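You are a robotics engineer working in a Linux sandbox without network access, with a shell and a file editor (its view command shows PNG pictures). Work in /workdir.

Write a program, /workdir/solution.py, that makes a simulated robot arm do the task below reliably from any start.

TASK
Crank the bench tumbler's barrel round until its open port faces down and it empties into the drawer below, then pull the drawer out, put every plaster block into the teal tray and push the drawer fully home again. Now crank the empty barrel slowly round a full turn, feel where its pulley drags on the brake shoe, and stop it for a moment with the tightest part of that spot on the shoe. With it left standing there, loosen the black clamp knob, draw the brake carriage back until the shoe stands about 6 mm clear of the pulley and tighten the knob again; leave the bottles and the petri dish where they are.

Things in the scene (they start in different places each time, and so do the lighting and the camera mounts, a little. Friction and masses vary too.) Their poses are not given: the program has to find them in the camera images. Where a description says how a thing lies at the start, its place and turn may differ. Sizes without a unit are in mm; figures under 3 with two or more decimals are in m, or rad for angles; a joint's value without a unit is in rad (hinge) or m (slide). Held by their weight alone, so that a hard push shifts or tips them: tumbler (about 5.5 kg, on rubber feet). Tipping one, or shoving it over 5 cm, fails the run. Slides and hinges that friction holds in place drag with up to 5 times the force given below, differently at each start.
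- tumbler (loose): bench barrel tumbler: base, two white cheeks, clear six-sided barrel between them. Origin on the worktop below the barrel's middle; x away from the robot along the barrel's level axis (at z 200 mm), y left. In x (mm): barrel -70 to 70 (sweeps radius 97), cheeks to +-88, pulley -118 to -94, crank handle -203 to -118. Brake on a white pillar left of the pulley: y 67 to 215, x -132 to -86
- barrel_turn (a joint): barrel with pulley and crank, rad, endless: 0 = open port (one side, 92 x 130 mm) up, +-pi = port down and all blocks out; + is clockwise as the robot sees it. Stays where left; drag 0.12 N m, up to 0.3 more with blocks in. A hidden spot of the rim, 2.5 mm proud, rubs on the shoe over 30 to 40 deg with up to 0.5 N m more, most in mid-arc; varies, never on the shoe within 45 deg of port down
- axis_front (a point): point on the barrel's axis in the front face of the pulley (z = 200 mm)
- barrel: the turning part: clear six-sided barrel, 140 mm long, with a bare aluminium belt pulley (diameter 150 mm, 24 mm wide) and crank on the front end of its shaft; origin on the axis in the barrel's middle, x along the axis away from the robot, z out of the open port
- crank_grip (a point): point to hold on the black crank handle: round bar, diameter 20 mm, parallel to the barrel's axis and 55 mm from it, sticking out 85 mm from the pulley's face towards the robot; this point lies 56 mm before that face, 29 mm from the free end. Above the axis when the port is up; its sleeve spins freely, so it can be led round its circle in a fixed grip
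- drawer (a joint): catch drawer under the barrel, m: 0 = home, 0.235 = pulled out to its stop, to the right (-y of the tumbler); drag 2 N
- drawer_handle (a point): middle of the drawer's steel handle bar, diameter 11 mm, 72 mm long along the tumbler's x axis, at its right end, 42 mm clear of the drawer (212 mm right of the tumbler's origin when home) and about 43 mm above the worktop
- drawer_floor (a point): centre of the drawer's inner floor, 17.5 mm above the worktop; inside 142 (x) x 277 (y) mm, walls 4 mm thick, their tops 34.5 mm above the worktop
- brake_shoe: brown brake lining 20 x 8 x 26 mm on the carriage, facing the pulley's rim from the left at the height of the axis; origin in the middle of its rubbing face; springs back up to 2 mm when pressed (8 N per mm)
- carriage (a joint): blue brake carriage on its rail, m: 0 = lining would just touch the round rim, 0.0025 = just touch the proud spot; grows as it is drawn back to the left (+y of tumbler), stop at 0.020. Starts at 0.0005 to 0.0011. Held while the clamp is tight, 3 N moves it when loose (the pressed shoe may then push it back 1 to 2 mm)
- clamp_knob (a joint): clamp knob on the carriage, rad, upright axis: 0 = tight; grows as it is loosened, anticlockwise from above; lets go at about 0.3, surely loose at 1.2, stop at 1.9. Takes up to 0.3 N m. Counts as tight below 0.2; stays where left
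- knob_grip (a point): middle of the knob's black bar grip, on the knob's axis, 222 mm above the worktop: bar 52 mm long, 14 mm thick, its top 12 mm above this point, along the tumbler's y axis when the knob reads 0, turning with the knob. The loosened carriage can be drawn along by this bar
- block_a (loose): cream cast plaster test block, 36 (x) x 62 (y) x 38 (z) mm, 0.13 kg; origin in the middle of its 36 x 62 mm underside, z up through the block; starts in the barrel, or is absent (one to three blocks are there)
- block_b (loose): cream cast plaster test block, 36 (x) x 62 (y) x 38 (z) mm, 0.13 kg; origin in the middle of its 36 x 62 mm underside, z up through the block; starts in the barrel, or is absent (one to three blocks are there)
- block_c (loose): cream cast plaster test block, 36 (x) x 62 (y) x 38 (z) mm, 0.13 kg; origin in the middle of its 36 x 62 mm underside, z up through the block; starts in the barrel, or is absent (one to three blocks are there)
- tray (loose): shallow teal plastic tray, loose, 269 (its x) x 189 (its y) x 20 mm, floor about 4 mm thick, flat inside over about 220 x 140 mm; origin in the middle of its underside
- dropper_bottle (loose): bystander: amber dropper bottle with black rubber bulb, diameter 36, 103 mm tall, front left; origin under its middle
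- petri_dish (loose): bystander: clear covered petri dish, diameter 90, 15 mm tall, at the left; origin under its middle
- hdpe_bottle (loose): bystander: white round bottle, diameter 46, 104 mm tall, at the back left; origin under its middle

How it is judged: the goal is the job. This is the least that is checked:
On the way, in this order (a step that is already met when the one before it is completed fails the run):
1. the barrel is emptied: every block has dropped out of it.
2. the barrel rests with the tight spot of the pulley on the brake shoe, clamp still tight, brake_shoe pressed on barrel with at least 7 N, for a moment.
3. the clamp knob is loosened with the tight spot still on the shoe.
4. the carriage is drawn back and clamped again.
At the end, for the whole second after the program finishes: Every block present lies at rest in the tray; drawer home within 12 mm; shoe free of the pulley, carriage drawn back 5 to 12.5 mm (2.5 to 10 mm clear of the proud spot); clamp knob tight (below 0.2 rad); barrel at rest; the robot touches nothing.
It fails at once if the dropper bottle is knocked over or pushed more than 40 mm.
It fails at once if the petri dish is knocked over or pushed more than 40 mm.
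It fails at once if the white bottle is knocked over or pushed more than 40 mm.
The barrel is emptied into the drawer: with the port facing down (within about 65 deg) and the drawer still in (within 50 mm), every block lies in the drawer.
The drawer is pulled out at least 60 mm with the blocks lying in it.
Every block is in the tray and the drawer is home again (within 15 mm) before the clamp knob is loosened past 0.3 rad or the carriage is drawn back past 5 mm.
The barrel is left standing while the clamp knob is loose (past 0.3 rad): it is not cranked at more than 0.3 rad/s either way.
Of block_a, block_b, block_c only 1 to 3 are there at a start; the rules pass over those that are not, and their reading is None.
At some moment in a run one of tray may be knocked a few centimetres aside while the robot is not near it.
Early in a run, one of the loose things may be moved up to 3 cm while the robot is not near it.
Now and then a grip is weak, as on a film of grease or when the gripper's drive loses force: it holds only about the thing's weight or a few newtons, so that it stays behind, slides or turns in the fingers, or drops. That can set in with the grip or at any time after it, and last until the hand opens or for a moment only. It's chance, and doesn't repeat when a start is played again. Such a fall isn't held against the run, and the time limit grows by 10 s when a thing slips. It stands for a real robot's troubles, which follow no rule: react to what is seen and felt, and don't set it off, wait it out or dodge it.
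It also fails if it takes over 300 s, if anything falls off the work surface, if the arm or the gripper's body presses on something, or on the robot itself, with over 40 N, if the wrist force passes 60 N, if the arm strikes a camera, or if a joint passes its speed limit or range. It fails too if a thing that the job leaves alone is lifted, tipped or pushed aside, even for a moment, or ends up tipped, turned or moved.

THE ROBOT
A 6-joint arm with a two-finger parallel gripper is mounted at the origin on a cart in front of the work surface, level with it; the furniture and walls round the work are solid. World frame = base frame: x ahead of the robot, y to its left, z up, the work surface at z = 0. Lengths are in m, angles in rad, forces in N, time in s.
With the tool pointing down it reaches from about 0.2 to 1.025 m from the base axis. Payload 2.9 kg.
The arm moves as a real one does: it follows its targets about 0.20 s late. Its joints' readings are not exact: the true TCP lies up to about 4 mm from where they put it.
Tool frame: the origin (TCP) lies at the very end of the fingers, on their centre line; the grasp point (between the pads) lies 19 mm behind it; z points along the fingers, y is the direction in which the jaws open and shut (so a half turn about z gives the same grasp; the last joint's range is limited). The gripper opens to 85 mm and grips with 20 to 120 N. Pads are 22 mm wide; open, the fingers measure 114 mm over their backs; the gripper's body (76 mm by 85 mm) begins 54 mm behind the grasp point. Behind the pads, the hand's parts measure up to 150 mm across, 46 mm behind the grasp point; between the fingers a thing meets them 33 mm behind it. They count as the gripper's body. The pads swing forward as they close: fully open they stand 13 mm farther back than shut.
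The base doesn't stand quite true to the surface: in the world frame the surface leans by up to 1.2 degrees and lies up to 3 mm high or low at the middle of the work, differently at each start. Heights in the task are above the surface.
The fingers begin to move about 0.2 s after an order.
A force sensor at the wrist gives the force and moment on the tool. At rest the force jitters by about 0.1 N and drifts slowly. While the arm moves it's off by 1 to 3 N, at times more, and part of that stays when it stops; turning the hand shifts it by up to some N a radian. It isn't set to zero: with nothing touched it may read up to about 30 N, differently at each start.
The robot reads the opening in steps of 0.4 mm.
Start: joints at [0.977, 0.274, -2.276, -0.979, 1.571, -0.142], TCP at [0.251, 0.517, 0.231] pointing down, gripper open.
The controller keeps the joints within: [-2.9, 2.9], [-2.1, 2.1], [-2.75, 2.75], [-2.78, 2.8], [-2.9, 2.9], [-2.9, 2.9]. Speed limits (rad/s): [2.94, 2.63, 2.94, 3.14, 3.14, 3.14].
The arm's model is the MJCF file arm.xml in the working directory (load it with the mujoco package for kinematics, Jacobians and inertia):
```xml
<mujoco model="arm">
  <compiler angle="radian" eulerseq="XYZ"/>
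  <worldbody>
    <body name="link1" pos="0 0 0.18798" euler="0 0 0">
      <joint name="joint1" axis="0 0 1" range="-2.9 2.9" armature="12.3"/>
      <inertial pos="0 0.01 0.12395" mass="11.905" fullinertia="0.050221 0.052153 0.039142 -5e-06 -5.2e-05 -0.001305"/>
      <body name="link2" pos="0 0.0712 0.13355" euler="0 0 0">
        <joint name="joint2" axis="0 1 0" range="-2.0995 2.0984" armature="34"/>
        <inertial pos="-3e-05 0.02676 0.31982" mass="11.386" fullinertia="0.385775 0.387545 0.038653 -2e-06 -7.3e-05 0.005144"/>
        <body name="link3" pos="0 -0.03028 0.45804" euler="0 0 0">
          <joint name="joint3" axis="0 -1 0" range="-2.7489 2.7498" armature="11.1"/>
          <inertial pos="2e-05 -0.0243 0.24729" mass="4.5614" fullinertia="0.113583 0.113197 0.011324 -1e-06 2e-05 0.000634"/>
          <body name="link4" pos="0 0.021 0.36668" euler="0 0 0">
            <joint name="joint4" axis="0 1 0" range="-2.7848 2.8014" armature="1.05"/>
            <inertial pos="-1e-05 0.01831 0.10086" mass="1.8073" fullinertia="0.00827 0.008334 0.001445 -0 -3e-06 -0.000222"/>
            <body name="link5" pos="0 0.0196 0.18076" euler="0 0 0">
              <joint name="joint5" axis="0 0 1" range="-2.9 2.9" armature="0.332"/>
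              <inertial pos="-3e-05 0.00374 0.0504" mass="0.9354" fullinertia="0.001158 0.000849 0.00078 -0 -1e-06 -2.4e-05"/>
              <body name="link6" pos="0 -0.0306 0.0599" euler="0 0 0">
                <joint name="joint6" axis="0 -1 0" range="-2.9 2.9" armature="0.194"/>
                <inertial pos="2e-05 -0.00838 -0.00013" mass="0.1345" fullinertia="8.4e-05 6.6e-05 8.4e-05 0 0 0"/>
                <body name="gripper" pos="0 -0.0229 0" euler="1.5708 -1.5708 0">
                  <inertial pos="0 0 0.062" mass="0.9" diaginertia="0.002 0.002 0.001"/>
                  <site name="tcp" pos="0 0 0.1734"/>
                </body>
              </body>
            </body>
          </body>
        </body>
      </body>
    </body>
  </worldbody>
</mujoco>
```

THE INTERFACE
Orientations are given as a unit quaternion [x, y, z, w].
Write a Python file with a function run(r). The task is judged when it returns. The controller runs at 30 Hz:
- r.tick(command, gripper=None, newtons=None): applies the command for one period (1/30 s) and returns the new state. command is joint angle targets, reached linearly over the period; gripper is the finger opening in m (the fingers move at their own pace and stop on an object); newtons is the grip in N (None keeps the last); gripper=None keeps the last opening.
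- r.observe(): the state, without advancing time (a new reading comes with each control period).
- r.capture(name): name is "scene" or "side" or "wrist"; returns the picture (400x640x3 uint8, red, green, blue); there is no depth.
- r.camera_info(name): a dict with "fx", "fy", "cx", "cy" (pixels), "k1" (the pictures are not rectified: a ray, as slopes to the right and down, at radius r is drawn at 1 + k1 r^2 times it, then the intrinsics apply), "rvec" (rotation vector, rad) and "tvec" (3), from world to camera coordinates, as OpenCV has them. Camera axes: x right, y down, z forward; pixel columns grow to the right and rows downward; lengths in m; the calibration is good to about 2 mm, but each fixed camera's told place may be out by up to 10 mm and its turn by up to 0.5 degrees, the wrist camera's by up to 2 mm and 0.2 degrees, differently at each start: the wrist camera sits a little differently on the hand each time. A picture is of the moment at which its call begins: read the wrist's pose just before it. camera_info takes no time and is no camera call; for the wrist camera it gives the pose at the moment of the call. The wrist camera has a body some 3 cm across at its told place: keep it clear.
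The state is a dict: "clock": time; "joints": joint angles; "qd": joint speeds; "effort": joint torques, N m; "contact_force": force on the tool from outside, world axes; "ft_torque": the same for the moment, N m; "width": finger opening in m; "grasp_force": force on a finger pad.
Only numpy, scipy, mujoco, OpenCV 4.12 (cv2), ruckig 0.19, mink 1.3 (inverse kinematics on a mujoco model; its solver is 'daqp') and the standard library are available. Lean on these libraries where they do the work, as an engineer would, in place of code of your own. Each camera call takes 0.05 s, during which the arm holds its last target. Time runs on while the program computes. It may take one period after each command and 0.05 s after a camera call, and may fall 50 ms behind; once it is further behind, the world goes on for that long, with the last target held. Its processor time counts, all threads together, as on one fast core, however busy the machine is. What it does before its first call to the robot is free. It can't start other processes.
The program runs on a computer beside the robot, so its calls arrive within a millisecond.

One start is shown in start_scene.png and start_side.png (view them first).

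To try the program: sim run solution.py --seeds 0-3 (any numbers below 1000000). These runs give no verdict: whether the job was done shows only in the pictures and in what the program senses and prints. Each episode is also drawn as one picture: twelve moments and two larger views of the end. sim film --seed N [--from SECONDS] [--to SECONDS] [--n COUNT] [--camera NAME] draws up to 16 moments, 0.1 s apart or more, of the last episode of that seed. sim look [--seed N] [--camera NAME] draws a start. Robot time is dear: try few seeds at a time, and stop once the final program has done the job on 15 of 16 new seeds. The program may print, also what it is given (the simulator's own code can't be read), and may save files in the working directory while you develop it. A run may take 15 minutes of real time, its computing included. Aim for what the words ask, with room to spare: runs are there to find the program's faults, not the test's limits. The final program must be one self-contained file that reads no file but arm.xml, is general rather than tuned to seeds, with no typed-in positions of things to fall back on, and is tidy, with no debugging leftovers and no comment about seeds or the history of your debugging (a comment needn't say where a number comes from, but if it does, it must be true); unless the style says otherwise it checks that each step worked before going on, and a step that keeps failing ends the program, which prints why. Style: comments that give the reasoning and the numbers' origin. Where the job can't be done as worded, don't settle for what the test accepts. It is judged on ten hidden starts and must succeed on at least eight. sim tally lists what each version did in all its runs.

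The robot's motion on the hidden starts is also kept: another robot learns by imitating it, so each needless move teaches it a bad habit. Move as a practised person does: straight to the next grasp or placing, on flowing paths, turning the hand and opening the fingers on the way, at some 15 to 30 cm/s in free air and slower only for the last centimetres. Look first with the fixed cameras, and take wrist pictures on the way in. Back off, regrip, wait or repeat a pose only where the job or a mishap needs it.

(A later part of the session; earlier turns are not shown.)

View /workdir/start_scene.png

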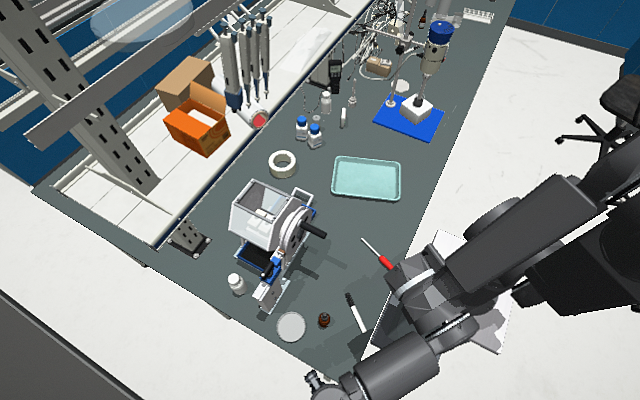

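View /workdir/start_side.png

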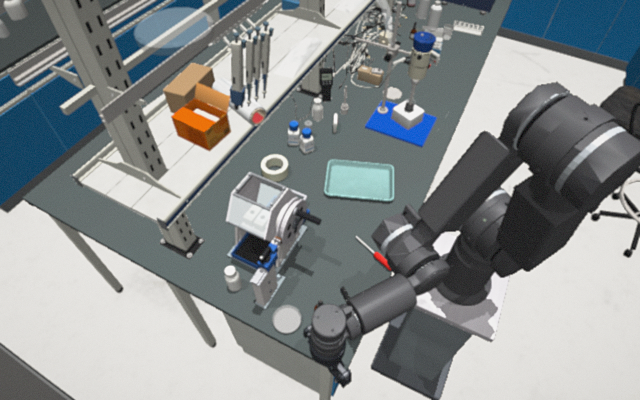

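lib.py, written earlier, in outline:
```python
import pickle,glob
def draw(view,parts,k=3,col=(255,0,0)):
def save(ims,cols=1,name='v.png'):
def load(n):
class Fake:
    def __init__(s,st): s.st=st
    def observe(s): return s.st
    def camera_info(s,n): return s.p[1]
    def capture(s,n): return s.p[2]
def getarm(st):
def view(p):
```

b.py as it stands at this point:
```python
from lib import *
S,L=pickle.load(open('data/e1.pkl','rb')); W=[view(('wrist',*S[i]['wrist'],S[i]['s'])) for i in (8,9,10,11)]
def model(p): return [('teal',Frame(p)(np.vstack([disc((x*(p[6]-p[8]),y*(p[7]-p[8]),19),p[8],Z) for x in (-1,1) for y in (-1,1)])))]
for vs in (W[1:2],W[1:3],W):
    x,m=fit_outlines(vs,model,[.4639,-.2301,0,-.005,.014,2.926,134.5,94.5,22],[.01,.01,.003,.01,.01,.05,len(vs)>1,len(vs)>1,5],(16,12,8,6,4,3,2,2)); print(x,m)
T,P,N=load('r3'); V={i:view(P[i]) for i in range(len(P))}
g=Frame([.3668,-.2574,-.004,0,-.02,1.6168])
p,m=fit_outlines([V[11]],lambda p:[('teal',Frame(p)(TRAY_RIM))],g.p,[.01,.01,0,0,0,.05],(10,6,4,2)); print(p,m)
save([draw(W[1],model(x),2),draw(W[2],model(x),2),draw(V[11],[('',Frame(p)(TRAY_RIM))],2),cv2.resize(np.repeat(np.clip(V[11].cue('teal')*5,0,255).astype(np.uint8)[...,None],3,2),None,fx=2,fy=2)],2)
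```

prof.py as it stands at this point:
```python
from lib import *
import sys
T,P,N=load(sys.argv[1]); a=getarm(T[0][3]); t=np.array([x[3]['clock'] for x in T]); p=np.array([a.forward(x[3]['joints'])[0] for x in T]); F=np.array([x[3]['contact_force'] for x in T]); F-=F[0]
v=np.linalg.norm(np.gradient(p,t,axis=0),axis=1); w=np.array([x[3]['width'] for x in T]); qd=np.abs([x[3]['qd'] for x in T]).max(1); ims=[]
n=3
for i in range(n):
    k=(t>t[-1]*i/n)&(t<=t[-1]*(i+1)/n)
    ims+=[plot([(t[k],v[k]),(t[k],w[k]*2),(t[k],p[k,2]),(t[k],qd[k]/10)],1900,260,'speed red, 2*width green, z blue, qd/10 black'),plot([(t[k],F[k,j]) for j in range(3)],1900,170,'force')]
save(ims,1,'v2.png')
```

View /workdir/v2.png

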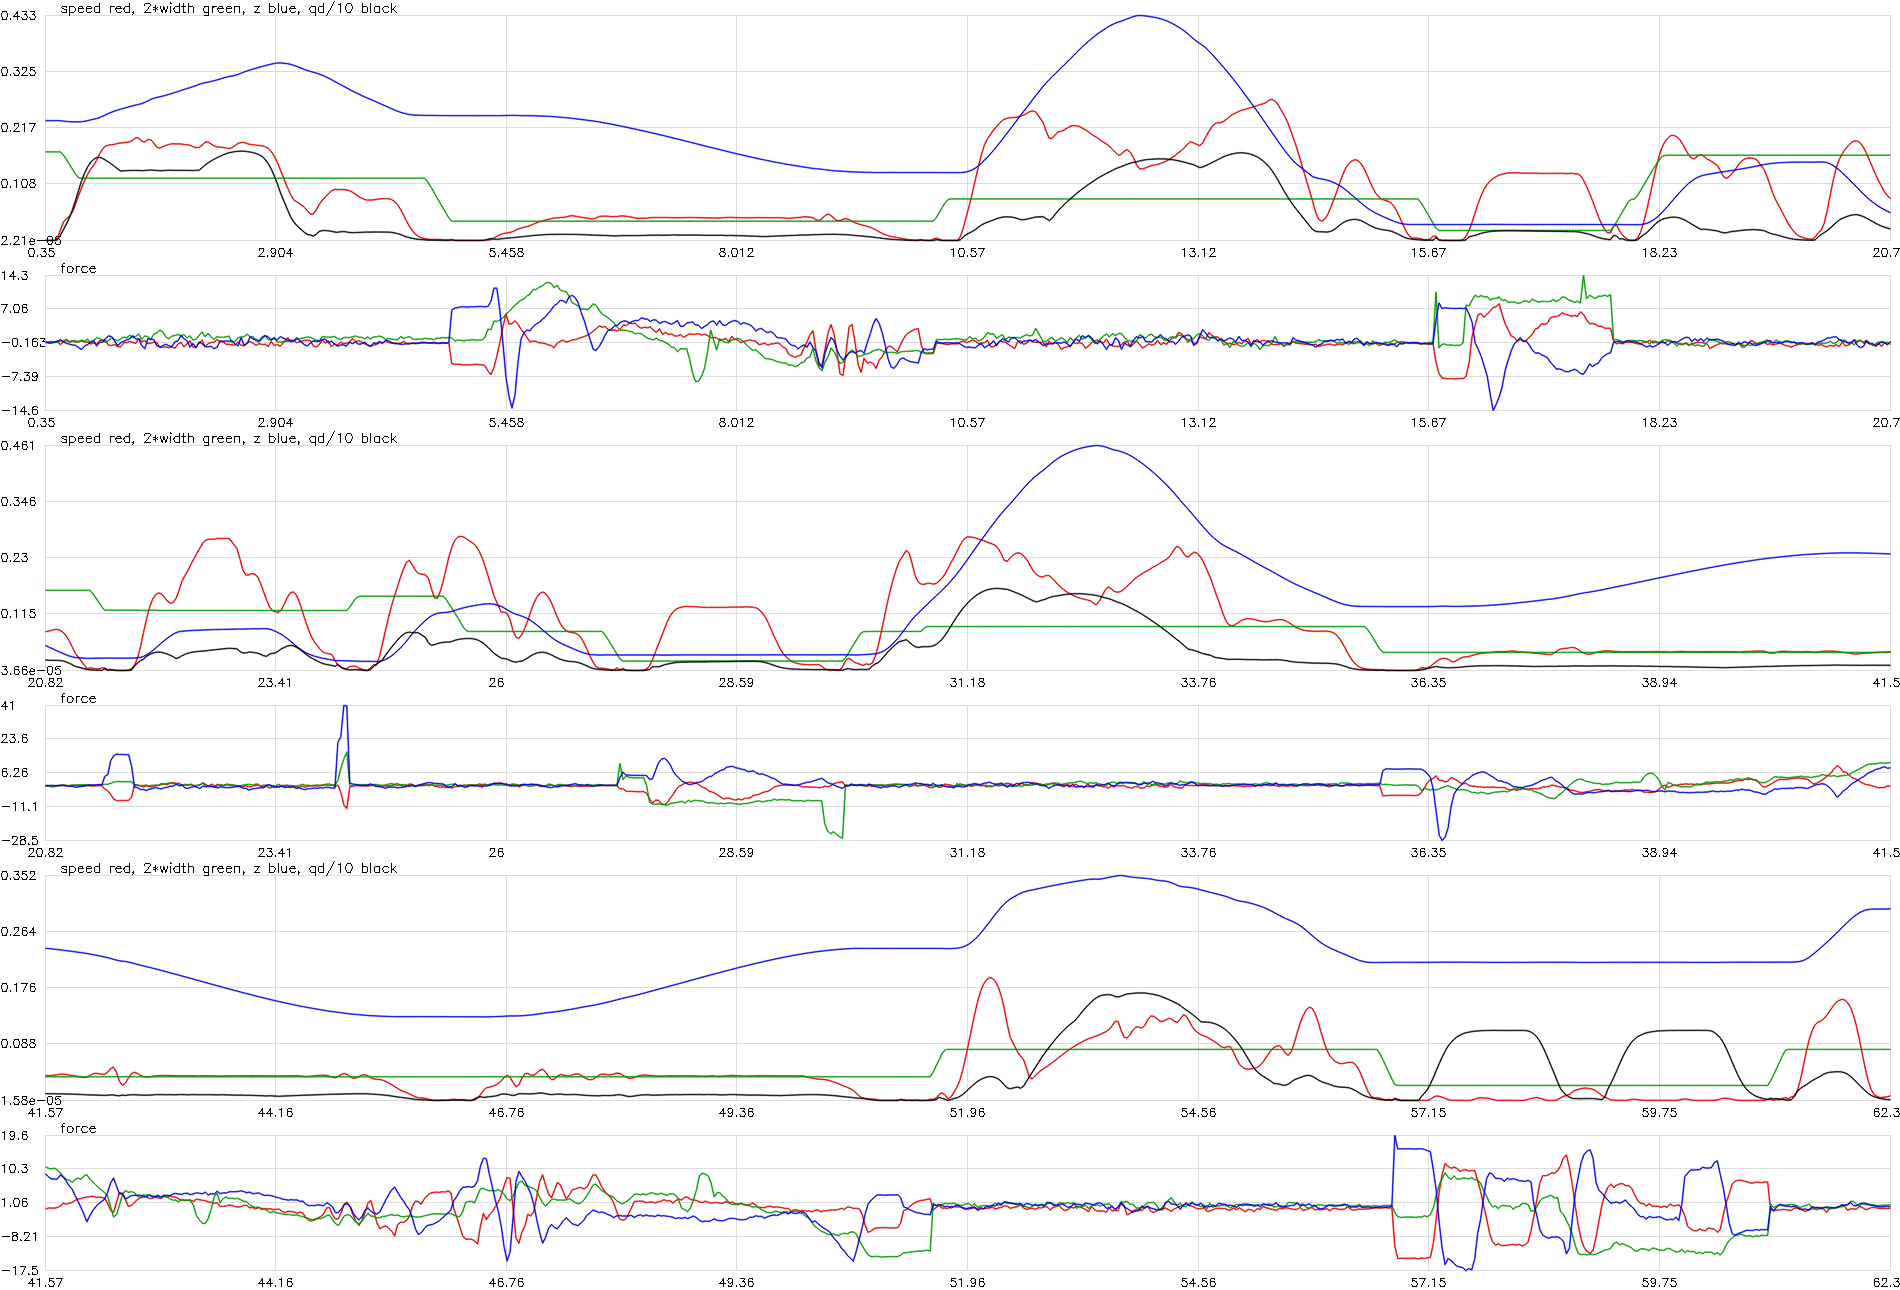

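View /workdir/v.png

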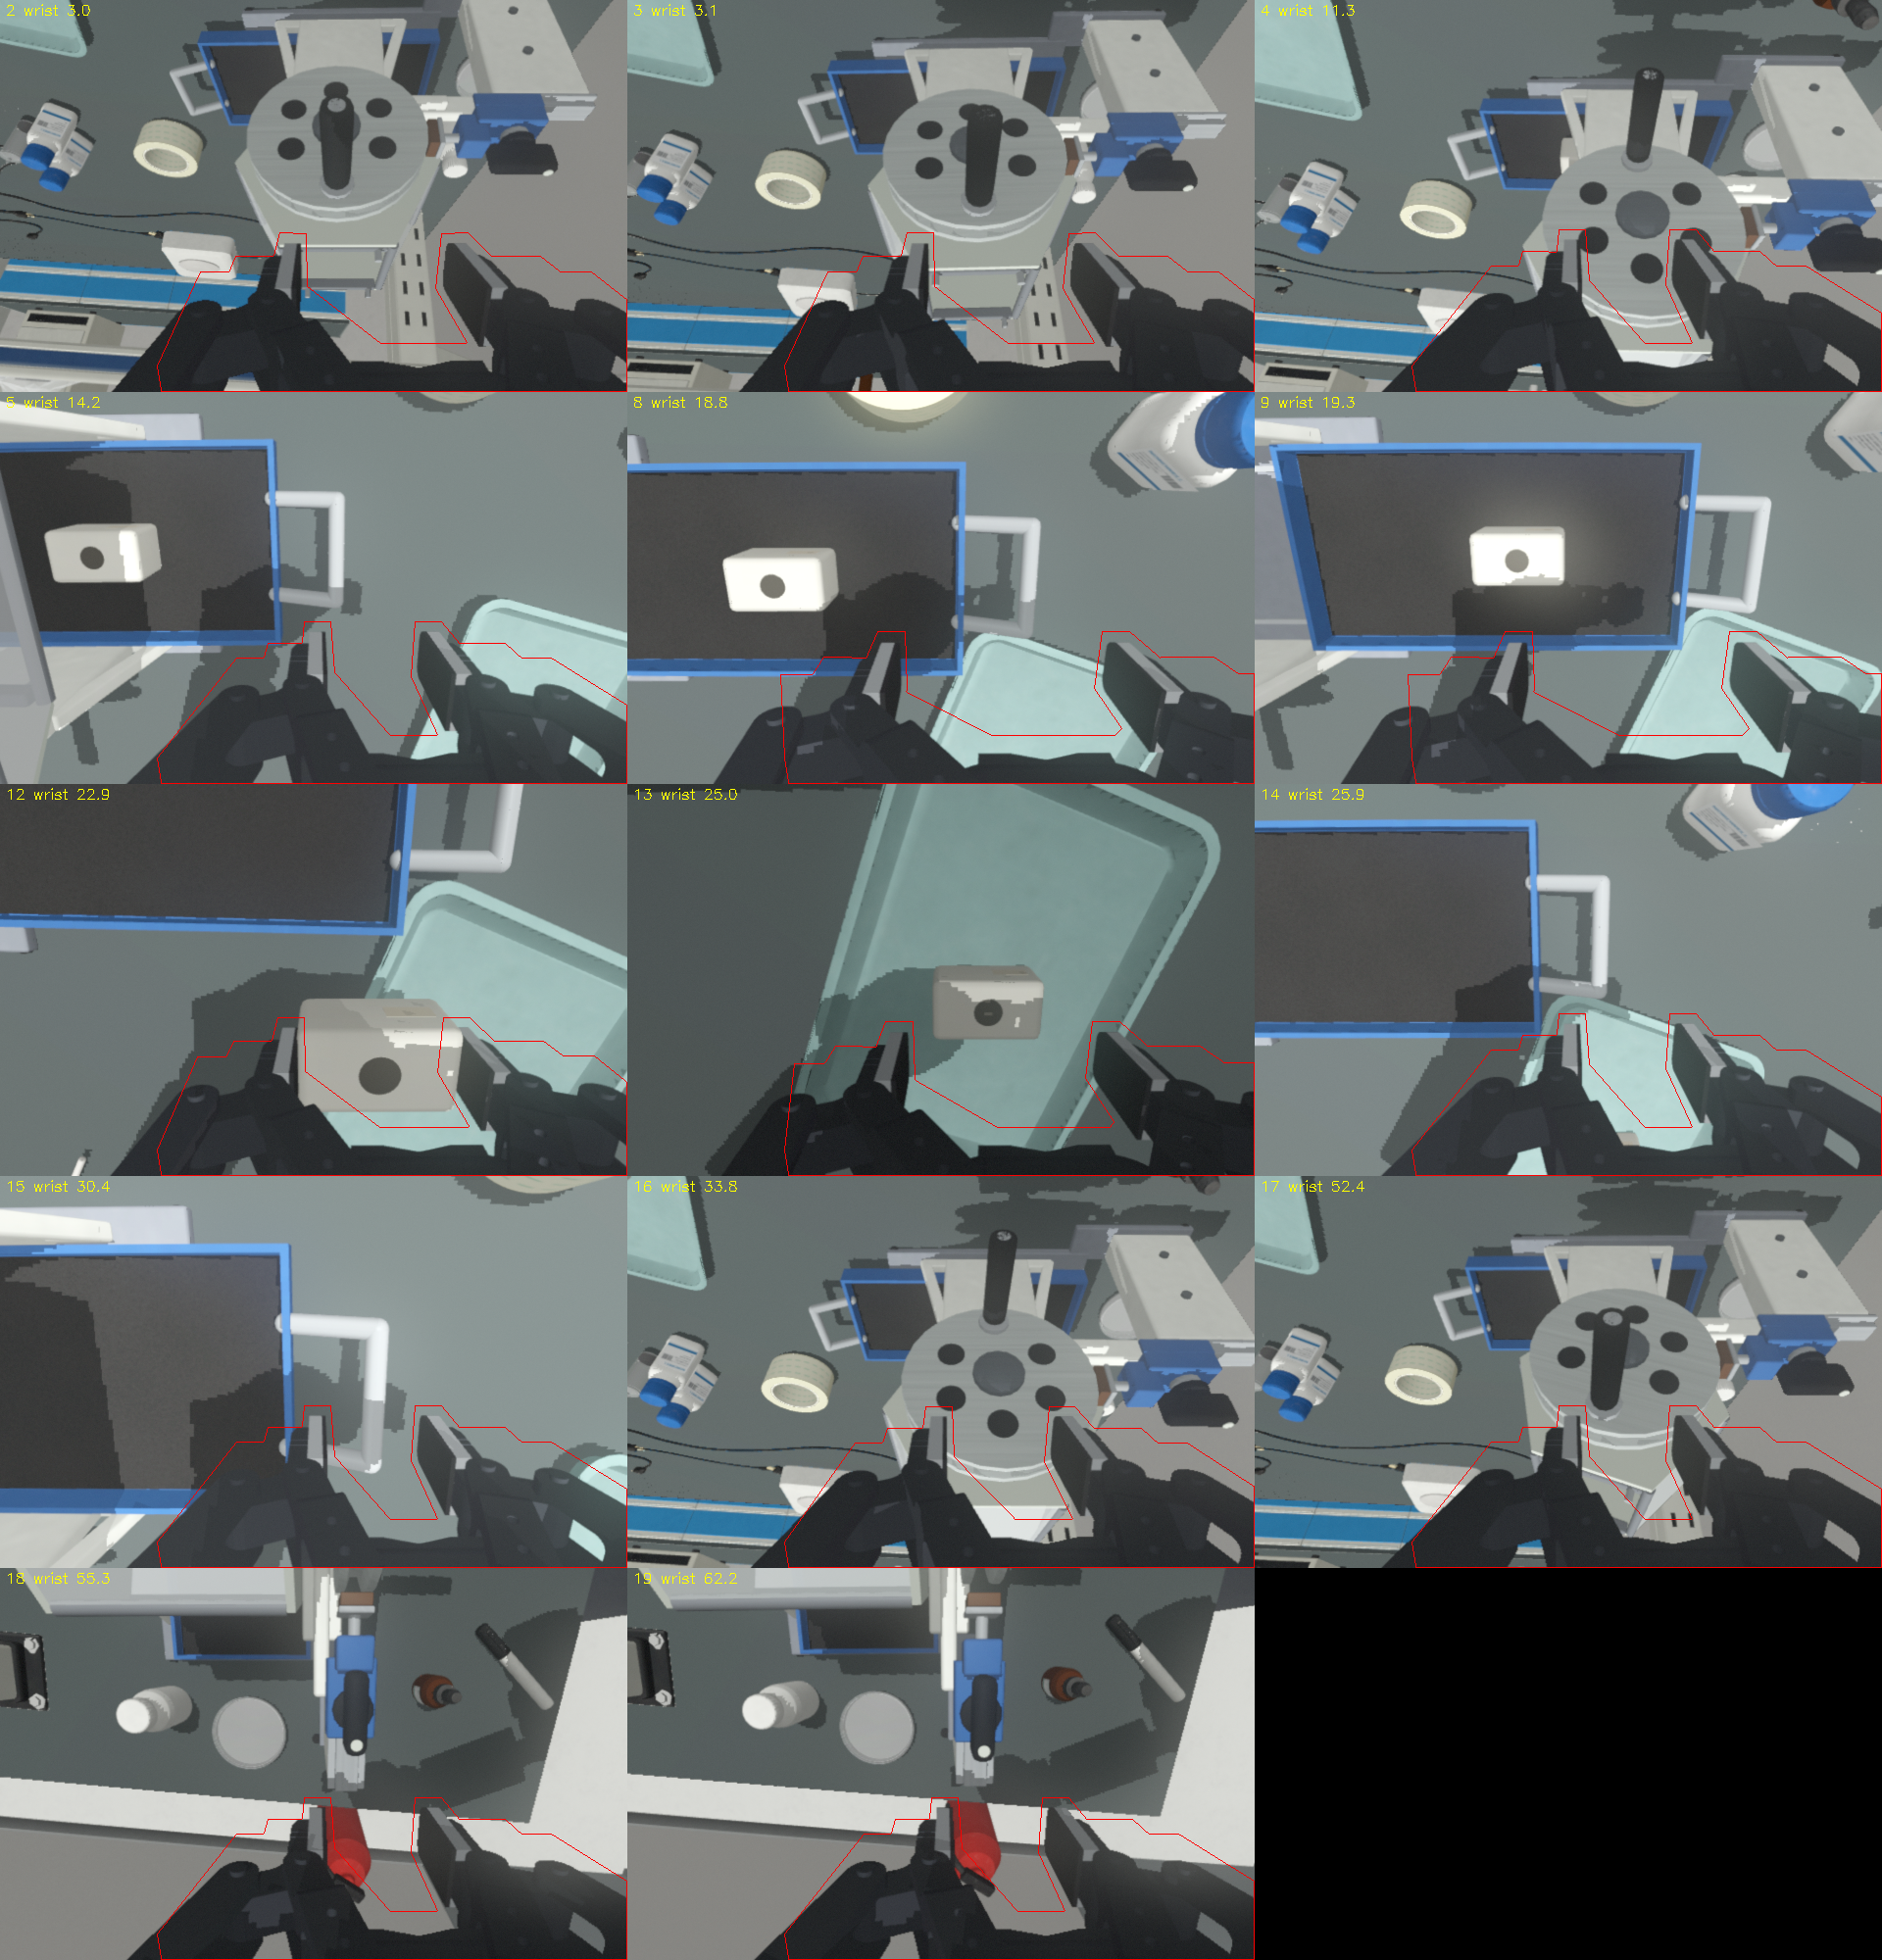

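```bash
cd /workdir && cat > b.py <<'E'
from lib import *
import sys
def seg(n,t0,t1,step=1):
    T,P,N=load(n); a=getarm(T[0][3]); F0=None
    for q,g,nw,s in T[::step]:
        if t0<=s['clock']<=t1:
            if F0 is None: F0=s['contact_force']
            print('%.2f'%s['clock'],np.round(a.forward(q)[0]*1000,1),np.round(a.forward(s['joints'])[0]*1000,1),np.round(s['contact_force']-F0,1),g and round(g,3),'%.4f %.1f %.2f'%(s['width'],s['grasp_force'],s['joints'][0]-s['joints'][5]))
if __name__=='__main__': seg(sys.argv[1],*map(float,sys.argv[2:4]),*map(int,sys.argv[4:]))
E
python3 b.py r1 21.0 22.0 2; echo; python3 b.py r1 23.4 24.4; echo; python3 b.py r1 56.5 61.3 4;echo; python3 b.py r2 56.3 61.1 4; python3 prof.py r2
```

View /workdir/v2.png

```text
21.02 [640.  -47.9  24.9] [639.6 -48.   34.5] [0. 0. 0.] 0.082 0.0821 0.0 0.11
21.08 [639.9 -48.   24.8] [639.4 -48.   29.8] [-0.3 -0.2 -0.5] 0.082 0.0821 0.0 0.11
21.15 [639.7 -47.9  24.4] [639.3 -47.9  26.6] [ 0.1  0.1 -1.1] 0.0 0.0821 0.0 0.11
21.32 [639.4 -47.9  23.5] [639.7 -48.   25. ] [-0.2  0.2  0.1] 0.0 0.0821 0.0 0.11
21.38 [639.5 -48.   23.7] [639.9 -48.   25.2] [-0.1  0.   0. ] 0.0 0.0743 0.0 0.11
21.45 [639.6 -47.9  24. ] [640.  -48.1  25.3] [-0.2  0.2  0.1] 0.0 0.0650 0.0 0.11
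21.52 [639.9 -47.9  24.5] [640.3 -48.1  25.5] [-2.7  0.6  5.4] 0.0 0.0618 23.2 0.11
21.58 [640.1 -48.1  26.4] [640.4 -48.1  25.4] [-7.1  1.7 15.2] 0.0 0.0618 24.2 0.11
21.65 [636.  -47.2  27.7] [640.4 -48.1  25.4] [-7.7  1.9 15.7] 0.0 0.0618 24.2 0.11
21.72 [636.2 -47.3  30.7] [640.4 -48.1  25.4] [-7.7  1.8 15.6] 0.0 0.0618 24.2 0.11
21.78 [636.  -47.3  37.8] [640.4 -48.1  25.4] [-6.   1.9  9.9] 0.0 0.0618 23.8 0.11
21.85 [636.5 -47.3  47.2] [639.9 -48.   25.9] [ 0.3 -0.  -1.3] 0.0 0.0618 24.2 0.11
21.92 [639.1 -48.4  54.9] [638.5 -47.7  28.8] [-0.8 -0.1 -2.3] 0.0 0.0614 32.1 0.11
21.98 [638.1 -52.8  64. ] [637.7 -47.6  35.7] [-0.5 -0.3 -2.1] 0.0 0.0618 14.7 0.11

23.40 [ 462.3 -239.5   52.2] [ 468.3 -229.6   80.1] [0. 0. 0.] 0.0 0.0614 33.1 0.10
23.43 [ 461.4 -240.2   46.9] [ 466.9 -231.8   77. ] [ 0.4  1.  -0.3] 0.0 0.0614 33.1 0.10
23.47 [ 460.7 -240.8   42.3] [ 465.9 -233.7   73.6] [0.9 0.1 0.2] 0.0 0.0614 33.1 0.09
23.50 [ 460.1 -241.2   38.7] [ 464.9 -235.2   69.7] [ 0.9 -0.2 -0.4] 0.0 0.0614 33.1 0.09
23.53 [ 459.6 -241.7   35.2] [ 463.8 -236.2   65.2] [ 1.   0.2 -0.3] 0.0 0.0614 33.1 0.09
23.57 [ 459.3 -242.    32.5] [ 462.4 -237.    60.2] [ 0.2  0.4 -0.3] 0.0 0.0614 33.1 0.08
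23.60 [ 459.3 -242.4   29.9] [ 461.  -237.4   55. ] [ 0.6  0.  -0.2] 0.0 0.0614 33.1 0.08
23.63 [ 459.2 -242.5   27.8] [ 459.5 -237.5   49.9] [ 0.2  0.2 -0.9] 0.0 0.0614 33.1 0.08
23.67 [ 459.1 -242.6   26. ] [ 458.1 -237.6   45.1] [-0.1  0.4 -0.6] 0.0 0.0614 33.1 0.08
23.70 [ 459.  -242.5   24.6] [ 457.  -237.7   40.9] [ 0.6  1.  -1.2] 0.0 0.0614 33.1 0.08
23.73 [ 459.  -242.5   23.2] [ 456.3 -238.    37.2] [-0.   0.5 -1.5] 0.0 0.0614 33.1 0.08
23.77 [ 459.  -242.5   21.8] [ 455.9 -238.2   34.1] [ 0.6  0.5 -1.1] 0.0 0.0614 33.1 0.08
23.80 [ 457.7 -241.3   21.1] [ 455.9 -238.6   31.6] [ 0.7  0.2 -1. ] 0.0 0.0614 33.1 0.07
23.83 [ 456.  -239.6   20.5] [ 456.2 -239.1   29.5] [ 0.9  0.3 -0.7] 0.0 0.0614 33.1 0.07
23.87 [ 455.7 -239.3   19.2] [ 456.6 -239.6   27.8] [ 0.5  0.6 -0.9] 0.0 0.0614 33.1 0.07
23.90 [ 455.7 -239.4   18.1] [ 457.  -240.    26.3] [ 0.9  0.4 -0.6] 0.0 0.0614 33.1 0.07
23.93 [ 456.  -239.7   17.4] [ 457.1 -240.1   25. ] [ 1.2  0.4 -0.7] 0.0 0.0614 33.1 0.07
23.97 [ 456.2 -239.8   17.3] [ 456.9 -240.    23.8] [ 1.2  1.  -0.3] 0.0 0.0614 33.1 0.07
24.00 [ 456.3 -239.8   17.4] [ 456.7 -239.9   22.7] [ 0.9  1.2 -0.5] 0.0 0.0614 33.1 0.07
24.03 [ 456.2 -239.8   17.5] [ 456.4 -239.7   21.6] [ 1.1  0.6 -0.7] 0.076 0.0614 33.1 0.07
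24.07 [ 456.3 -239.8   17.6] [ 456.1 -239.5   20.6] [ 0.6  0.5 -0.7] 0.076 0.0614 33.1 0.07
24.10 [ 456.3 -239.8   17.6] [ 456.3 -239.5   20.2] [ 1.1  3.  22.8] 0.076 0.0614 36.1 0.07
24.13 [ 456.3 -239.9   17.6] [ 456.5 -239.7   20. ] [-2.5  9.2 25.6] 0.076 0.0614 36.6 0.07
24.17 [ 456.1 -239.8   17.1] [ 456.6 -239.8   19.9] [-9.  13.9 41.7] 0.076 0.0614 38.5 0.07
24.20 [ 456.3 -240.2   16.9] [ 456.6 -239.8   19.8] [-11.   17.6  41.5] 0.076 0.0614 38.6 0.07
24.23 [ 456.3 -240.1   17. ] [ 456.5 -239.8   19.6] [0.1 0.5 1.8] 0.076 0.0650 0.0 0.07
24.27 [ 456.  -240.3   17.3] [ 456.4 -239.7   19.4] [0.5 0.2 1.3] 0.076 0.0696 0.0 0.07
24.30 [ 456.7 -240.3   19.4] [ 456.3 -239.6   19.1] [0.9 0.5 1.1] 0.076 0.0739 0.0 0.07
24.33 [ 454.1 -237.9   20.5] [ 456.2 -239.6   18.9] [0.8 0.6 0.9] 0.076 0.0757 0.0 0.07
24.37 [ 453.7 -237.2   21. ] [ 456.3 -239.7   18.8] [0.8 0.7 0.5] 0.076 0.0760 0.0 0.07
24.40 [ 454.2 -236.9   22.1] [ 456.4 -239.7   18.8] [0.7 0.8 0.6] 0.076 0.0760 0.0 0.07

56.53 [500.1 307.5 215.1] [500.2 307.5 215.8] [0. 0. 0.] 0.0 0.0400 0.0 -1.48
56.67 [500.2 307.5 215.2] [500.4 307.7 216.1] [0.1 0.1 0. ] 0.0 0.0268 0.0 -1.48
56.80 [499.9 308.2 218.3] [500.5 307.7 216.1] [-13.9  -3.1  16. ] 0.0 0.0118 89.5 -1.48
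56.93 [497.8 309.7 219.3] [500.5 307.7 216.1] [-13.8  -3.1  16.1] 0.0 0.0118 89.5 -1.48
57.07 [497.1 310.2 220.5] [500.5 307.7 216.1] [-13.7  -3.1  16.1] 0.0 0.0118 89.5 -1.48
57.20 [496.6 310.3 221.2] [500.4 307.7 216.1] [-9.8 -0.6 10.3] 0.0 0.0118 88.8 -1.46
57.33 [501.  311.  219.4] [499.7 307.4 216.4] [ 12.2   9.  -15.8] 0.0 0.0118 87.8 -1.38
57.47 [504.2 309.1 220. ] [499.7 307.3 216.3] [ 10.9   7.3 -16.1] 0.0 0.0118 87.8 -1.26
57.60 [504.5 309.1 219.5] [499.6 307.3 216.3] [ 10.2   7.3 -16.9] 0.0 0.0118 87.8 -1.12
57.73 [504.7 309.1 219. ] [499.8 307.4 216.2] [ 4.5  6.2 -3.3] 0.0 0.0118 89.7 -0.98
57.87 [502.9 309.  223.2] [500.2 307.6 216. ] [-9.2 -0.3  9.1] 0.0 0.0118 91.5 -0.83
58.00 [497.3 310.1 220.1] [500.3 307.6 216. ] [-10.3   0.    7.2] 0.0 0.0118 91.2 -0.68
58.13 [497.  310.4 220.5] [500.3 307.6 216. ] [-10.2  -0.3   7.7] 0.0 0.0118 91.2 -0.54
58.27 [496.7 310.3 220.6] [500.2 307.6 216. ] [-9.4  0.4  7.4] 0.0 0.0118 91.2 -0.39
58.40 [497.  310.4 220.2] [499.8 307.6 216.2] [ 6.8  1.2 -6.1] 0.0 0.0118 89.4 -0.25
58.53 [500.3 313.2 217.9] [499.7 307.5 216.2] [ 9.6  2.8 -8.2] 0.0 0.0118 89.0 -0.16
58.67 [500.2 315.7 217.6] [499.5 307.8 216.2] [13.8 -2.4 -9.4] 0.0 0.0118 89.0 -0.11
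58.80 [500.3 318.  217.2] [499.8 309.1 216.1] [  0.6 -11.    4. ] 0.0 0.0118 90.9 -0.10
58.93 [500.  320.3 218.1] [500.  311.5 216. ] [-12.  -13.5  15.5] 0.0 0.0118 92.5 -0.10
59.07 [496.1 318.8 220.5] [499.5 313.7 216.1] [ -3.5 -12.9   4.6] 0.0 0.0118 91.2 -0.10
59.20 [499.2 319.7 222.1] [499.2 314.3 216.1] [  6.6 -11.7   1.2] 0.0 0.0118 90.5 -0.11
59.33 [500.9 318.6 217.8] [499.2 314.3 216.1] [  6.7 -10.4   1.5] 0.0 0.0118 90.5 -0.17
59.47 [501.9 317.3 218. ] [499.3 314.4 216.1] [  3.8 -12.4  -0.6] 0.0 0.0118 90.2 -0.28
59.60 [502.1 317.3 218.3] [499.4 314.4 216.1] [  0.6 -12.   -3.2] 0.0 0.0118 89.9 -0.42
59.73 [502.  317.3 218.4] [499.4 314.4 216.1] [  0.4 -12.1  -2.6] 0.0 0.0118 89.9 -0.56
59.87 [500.8 316.8 217.3] [499.4 314.4 216.1] [  1.1 -11.8  -3.3] 0.0 0.0118 89.9 -0.71
60.00 [499.4 316.2 216. ] [499.4 314.4 216.1] [ -0.2 -12.    1. ] 0.0 0.0118 90.5 -0.85
60.13 [497.8 316.6 220.7] [499.5 314.5 216. ] [ -6.2 -12.5  10.2] 0.0 0.0118 91.8 -1.00
60.27 [496.4 318.5 221. ] [499.5 314.5 216. ] [ -6.2 -12.8  10.8] 0.0 0.0118 91.8 -1.15
60.40 [496.  318.9 221.3] [499.6 314.5 216. ] [ -6.6 -12.9  12.8] 0.0 0.0118 92.2 -1.29
60.53 [496.1 319.  221.8] [499.3 314.4 216.3] [ 3.9 -9.6 -4.4] 0.0 0.0118 89.8 -1.41
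60.67 [500.1 319.3 218.8] [499.2 314.3 216.3] [ 7.6 -7.8 -6.9] 0.0 0.0118 89.4 -1.48
60.80 [500.  319.3 219. ] [499.2 314.3 216.3] [ 6.9 -8.5 -6.4] 0.04 0.0118 89.5 -1.50
60.93 [499.9 319.4 219. ] [499.2 314.3 216.3] [ 7.1 -8.2 -6.1] 0.04 0.0118 89.5 -1.51
61.07 [500.2 319.  220.9] [499.2 314.5 216.4] [-0.6 -0.1  0. ] 0.04 0.0250 0.0 -1.51
61.20 [499.8 315.9 225.1] [499.  314.7 216.4] [-0.6  0.3  0.3] 0.04 0.0400 0.0 -1.51

56.34 [545.5 312.9 217.4] [545.5 312.6 218.1] [0. 0. 0.] 0.0 0.0400 0.0 -1.62
56.48 [545.5 312.7 217.1] [545.9 312.8 218. ] [-0.2  0.3 -0.2] 0.0 0.0364 0.0 -1.62
56.61 [545.7 312.8 217.4] [546.1 312.7 218.1] [16.1 -0.1  1.2] 0.0 0.0168 8.3 -1.62
56.74 [547.7 313.  220. ] [546.5 312.8 218.5] [21.9 -4.4 -3.4] 0.0 0.0118 88.5 -1.62
56.88 [550.4 311.  219.2] [546.5 312.8 218.5] [14.2 -2.5 -0. ] 0.0 0.0118 89.1 -1.62
57.01 [551.4 311.1 219.8] [547.1 312.4 218.6] [12.7  7.5 -8.7] 0.0 0.0118 88.0 -1.61
57.14 [551.6 310.8 219.4] [547.8 312.5 218.5] [1.1 6.3 2. ] 0.0 0.0118 89.6 -1.56
57.27 [551.4 311.7 226. ] [547.8 312.6 218.4] [-6.9  1.1  7.9] 0.0 0.0118 90.4 -1.46
57.41 [546.8 312.9 223.5] [547.6 312.7 218.2] [-9.1  5.9 16.3] 0.0 0.0118 91.5 -1.33
57.54 [545.3 313.2 223.3] [547.4 312.9 218.2] [-11.7   4.4  18.4] 0.0 0.0118 92.0 -1.19
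57.67 [545.1 313.3 223.7] [546.9 312.7 218.4] [-2.   5.3  0.2] 0.0 0.0118 89.3 -1.04
57.81 [545.7 313.5 222.1] [546.6 312.5 218.5] [-1.7  3.3 -4.1] 0.0 0.0118 88.7 -0.89
57.94 [546.3 313.7 222.4] [546.5 312.5 218.4] [-3.7  2.4  4.7] 0.0 0.0118 89.8 -0.75
58.08 [545.1 313.2 223.6] [546.5 312.5 218.3] [-7.5  1.2  8.5] 0.0 0.0118 90.6 -0.60
58.21 [544.8 313.3 224. ] [546.4 312.5 218.3] [-11.2  -0.3   9.9] 0.0 0.0118 90.8 -0.46
58.34 [548.4 315.1 223.2] [546.  312.2 218.5] [ 2.5  0.2 -6.4] 0.0 0.0118 88.4 -0.33
58.48 [548.2 317.2 221. ] [545.9 312.1 218.4] [ 4.9 -1.9 -4.7] 0.0 0.0118 88.6 -0.26
58.61 [548.4 319.5 220.6] [545.7 312.9 218.6] [ 11.9  -5.2 -14.7] 0.0 0.0118 87.7 -0.24
58.74 [548.9 321.7 220.4] [546.2 315.1 218.5] [-1.9 -4.9 -2. ] 0.0 0.0118 89.4 -0.24
58.88 [548.5 323.  222.4] [546.5 318.  218.5] [-7.8 -4.3  4.7] 0.0 0.0118 90.3 -0.23
59.01 [545.4 321.9 223.7] [546.3 319.6 218.5] [ 2.  -4.8 -2.5] 0.0 0.0118 89.6 -0.23
59.14 [550.4 321.3 220.3] [546.2 319.9 218.5] [ 6.6 -4.  -4.8] 0.0 0.0118 89.0 -0.27
59.27 [552.5 319.5 221.5] [546.2 320.  218.6] [ 7.4  1.1 -5.7] 0.0 0.0118 88.9 -0.36
59.41 [552.6 319.5 221.5] [546.6 320.3 218.5] [-5.9  0.4  3.1] 0.0 0.0118 90.2 -0.48
59.54 [545.3 321.1 222.9] [546.9 320.4 218.5] [-11.    5.4   7.3] 0.0 0.0118 90.8 -0.62
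59.67 [545.  321.4 223. ] [546.9 320.4 218.5] [-5.5  4.9  4.5] 0.0 0.0118 90.4 -0.77
59.81 [545.9 321.6 223.2] [546.8 320.7 218.5] [ 5.6  1.7 -1. ] 0.0 0.0118 89.6 -0.92
59.94 [550.4 319.8 220. ] [546.8 320.8 218.6] [10.8  4.6 -3.2] 0.0 0.0118 89.3 -1.06
60.08 [551.1 319.  219.9] [546.8 320.8 218.6] [13.3  5.  -4.9] 0.0 0.0118 89.2 -1.21
60.21 [553.2 319.7 221.6] [547.  320.8 218.7] [ 14.1   4.1 -15.1] 0.0 0.0118 87.8 -1.35
60.34 [553.3 319.6 221. ] [547.5 320.9 218.6] [11.8  3.  -5.4] 0.0 0.0118 89.4 -1.49
60.48 [552.8 319.2 221.8] [548.2 321.  218.6] [0.4 2.  6.5] 0.0 0.0118 91.1 -1.59
60.61 [549.8 319.9 221.8] [548.3 321.1 218.7] [-1.4  1.4  2.9] 0.0 0.0118 90.5 -1.63
60.74 [550.8 320.  223.1] [548.6 321.  218.8] [-8.5  4.2 -5.4] 0.04 0.0118 89.6 -1.64
60.88 [550.8 320.  223. ] [548.8 320.9 218.9] [ 0.1 -0.3  0.6] 0.04 0.0154 0.0 -1.64
61.01 [549.3 320.5 221.8] [548.7 320.9 218.9] [-0.4  0.3  0.2] 0.04 0.0350 0.0 -1.65
```

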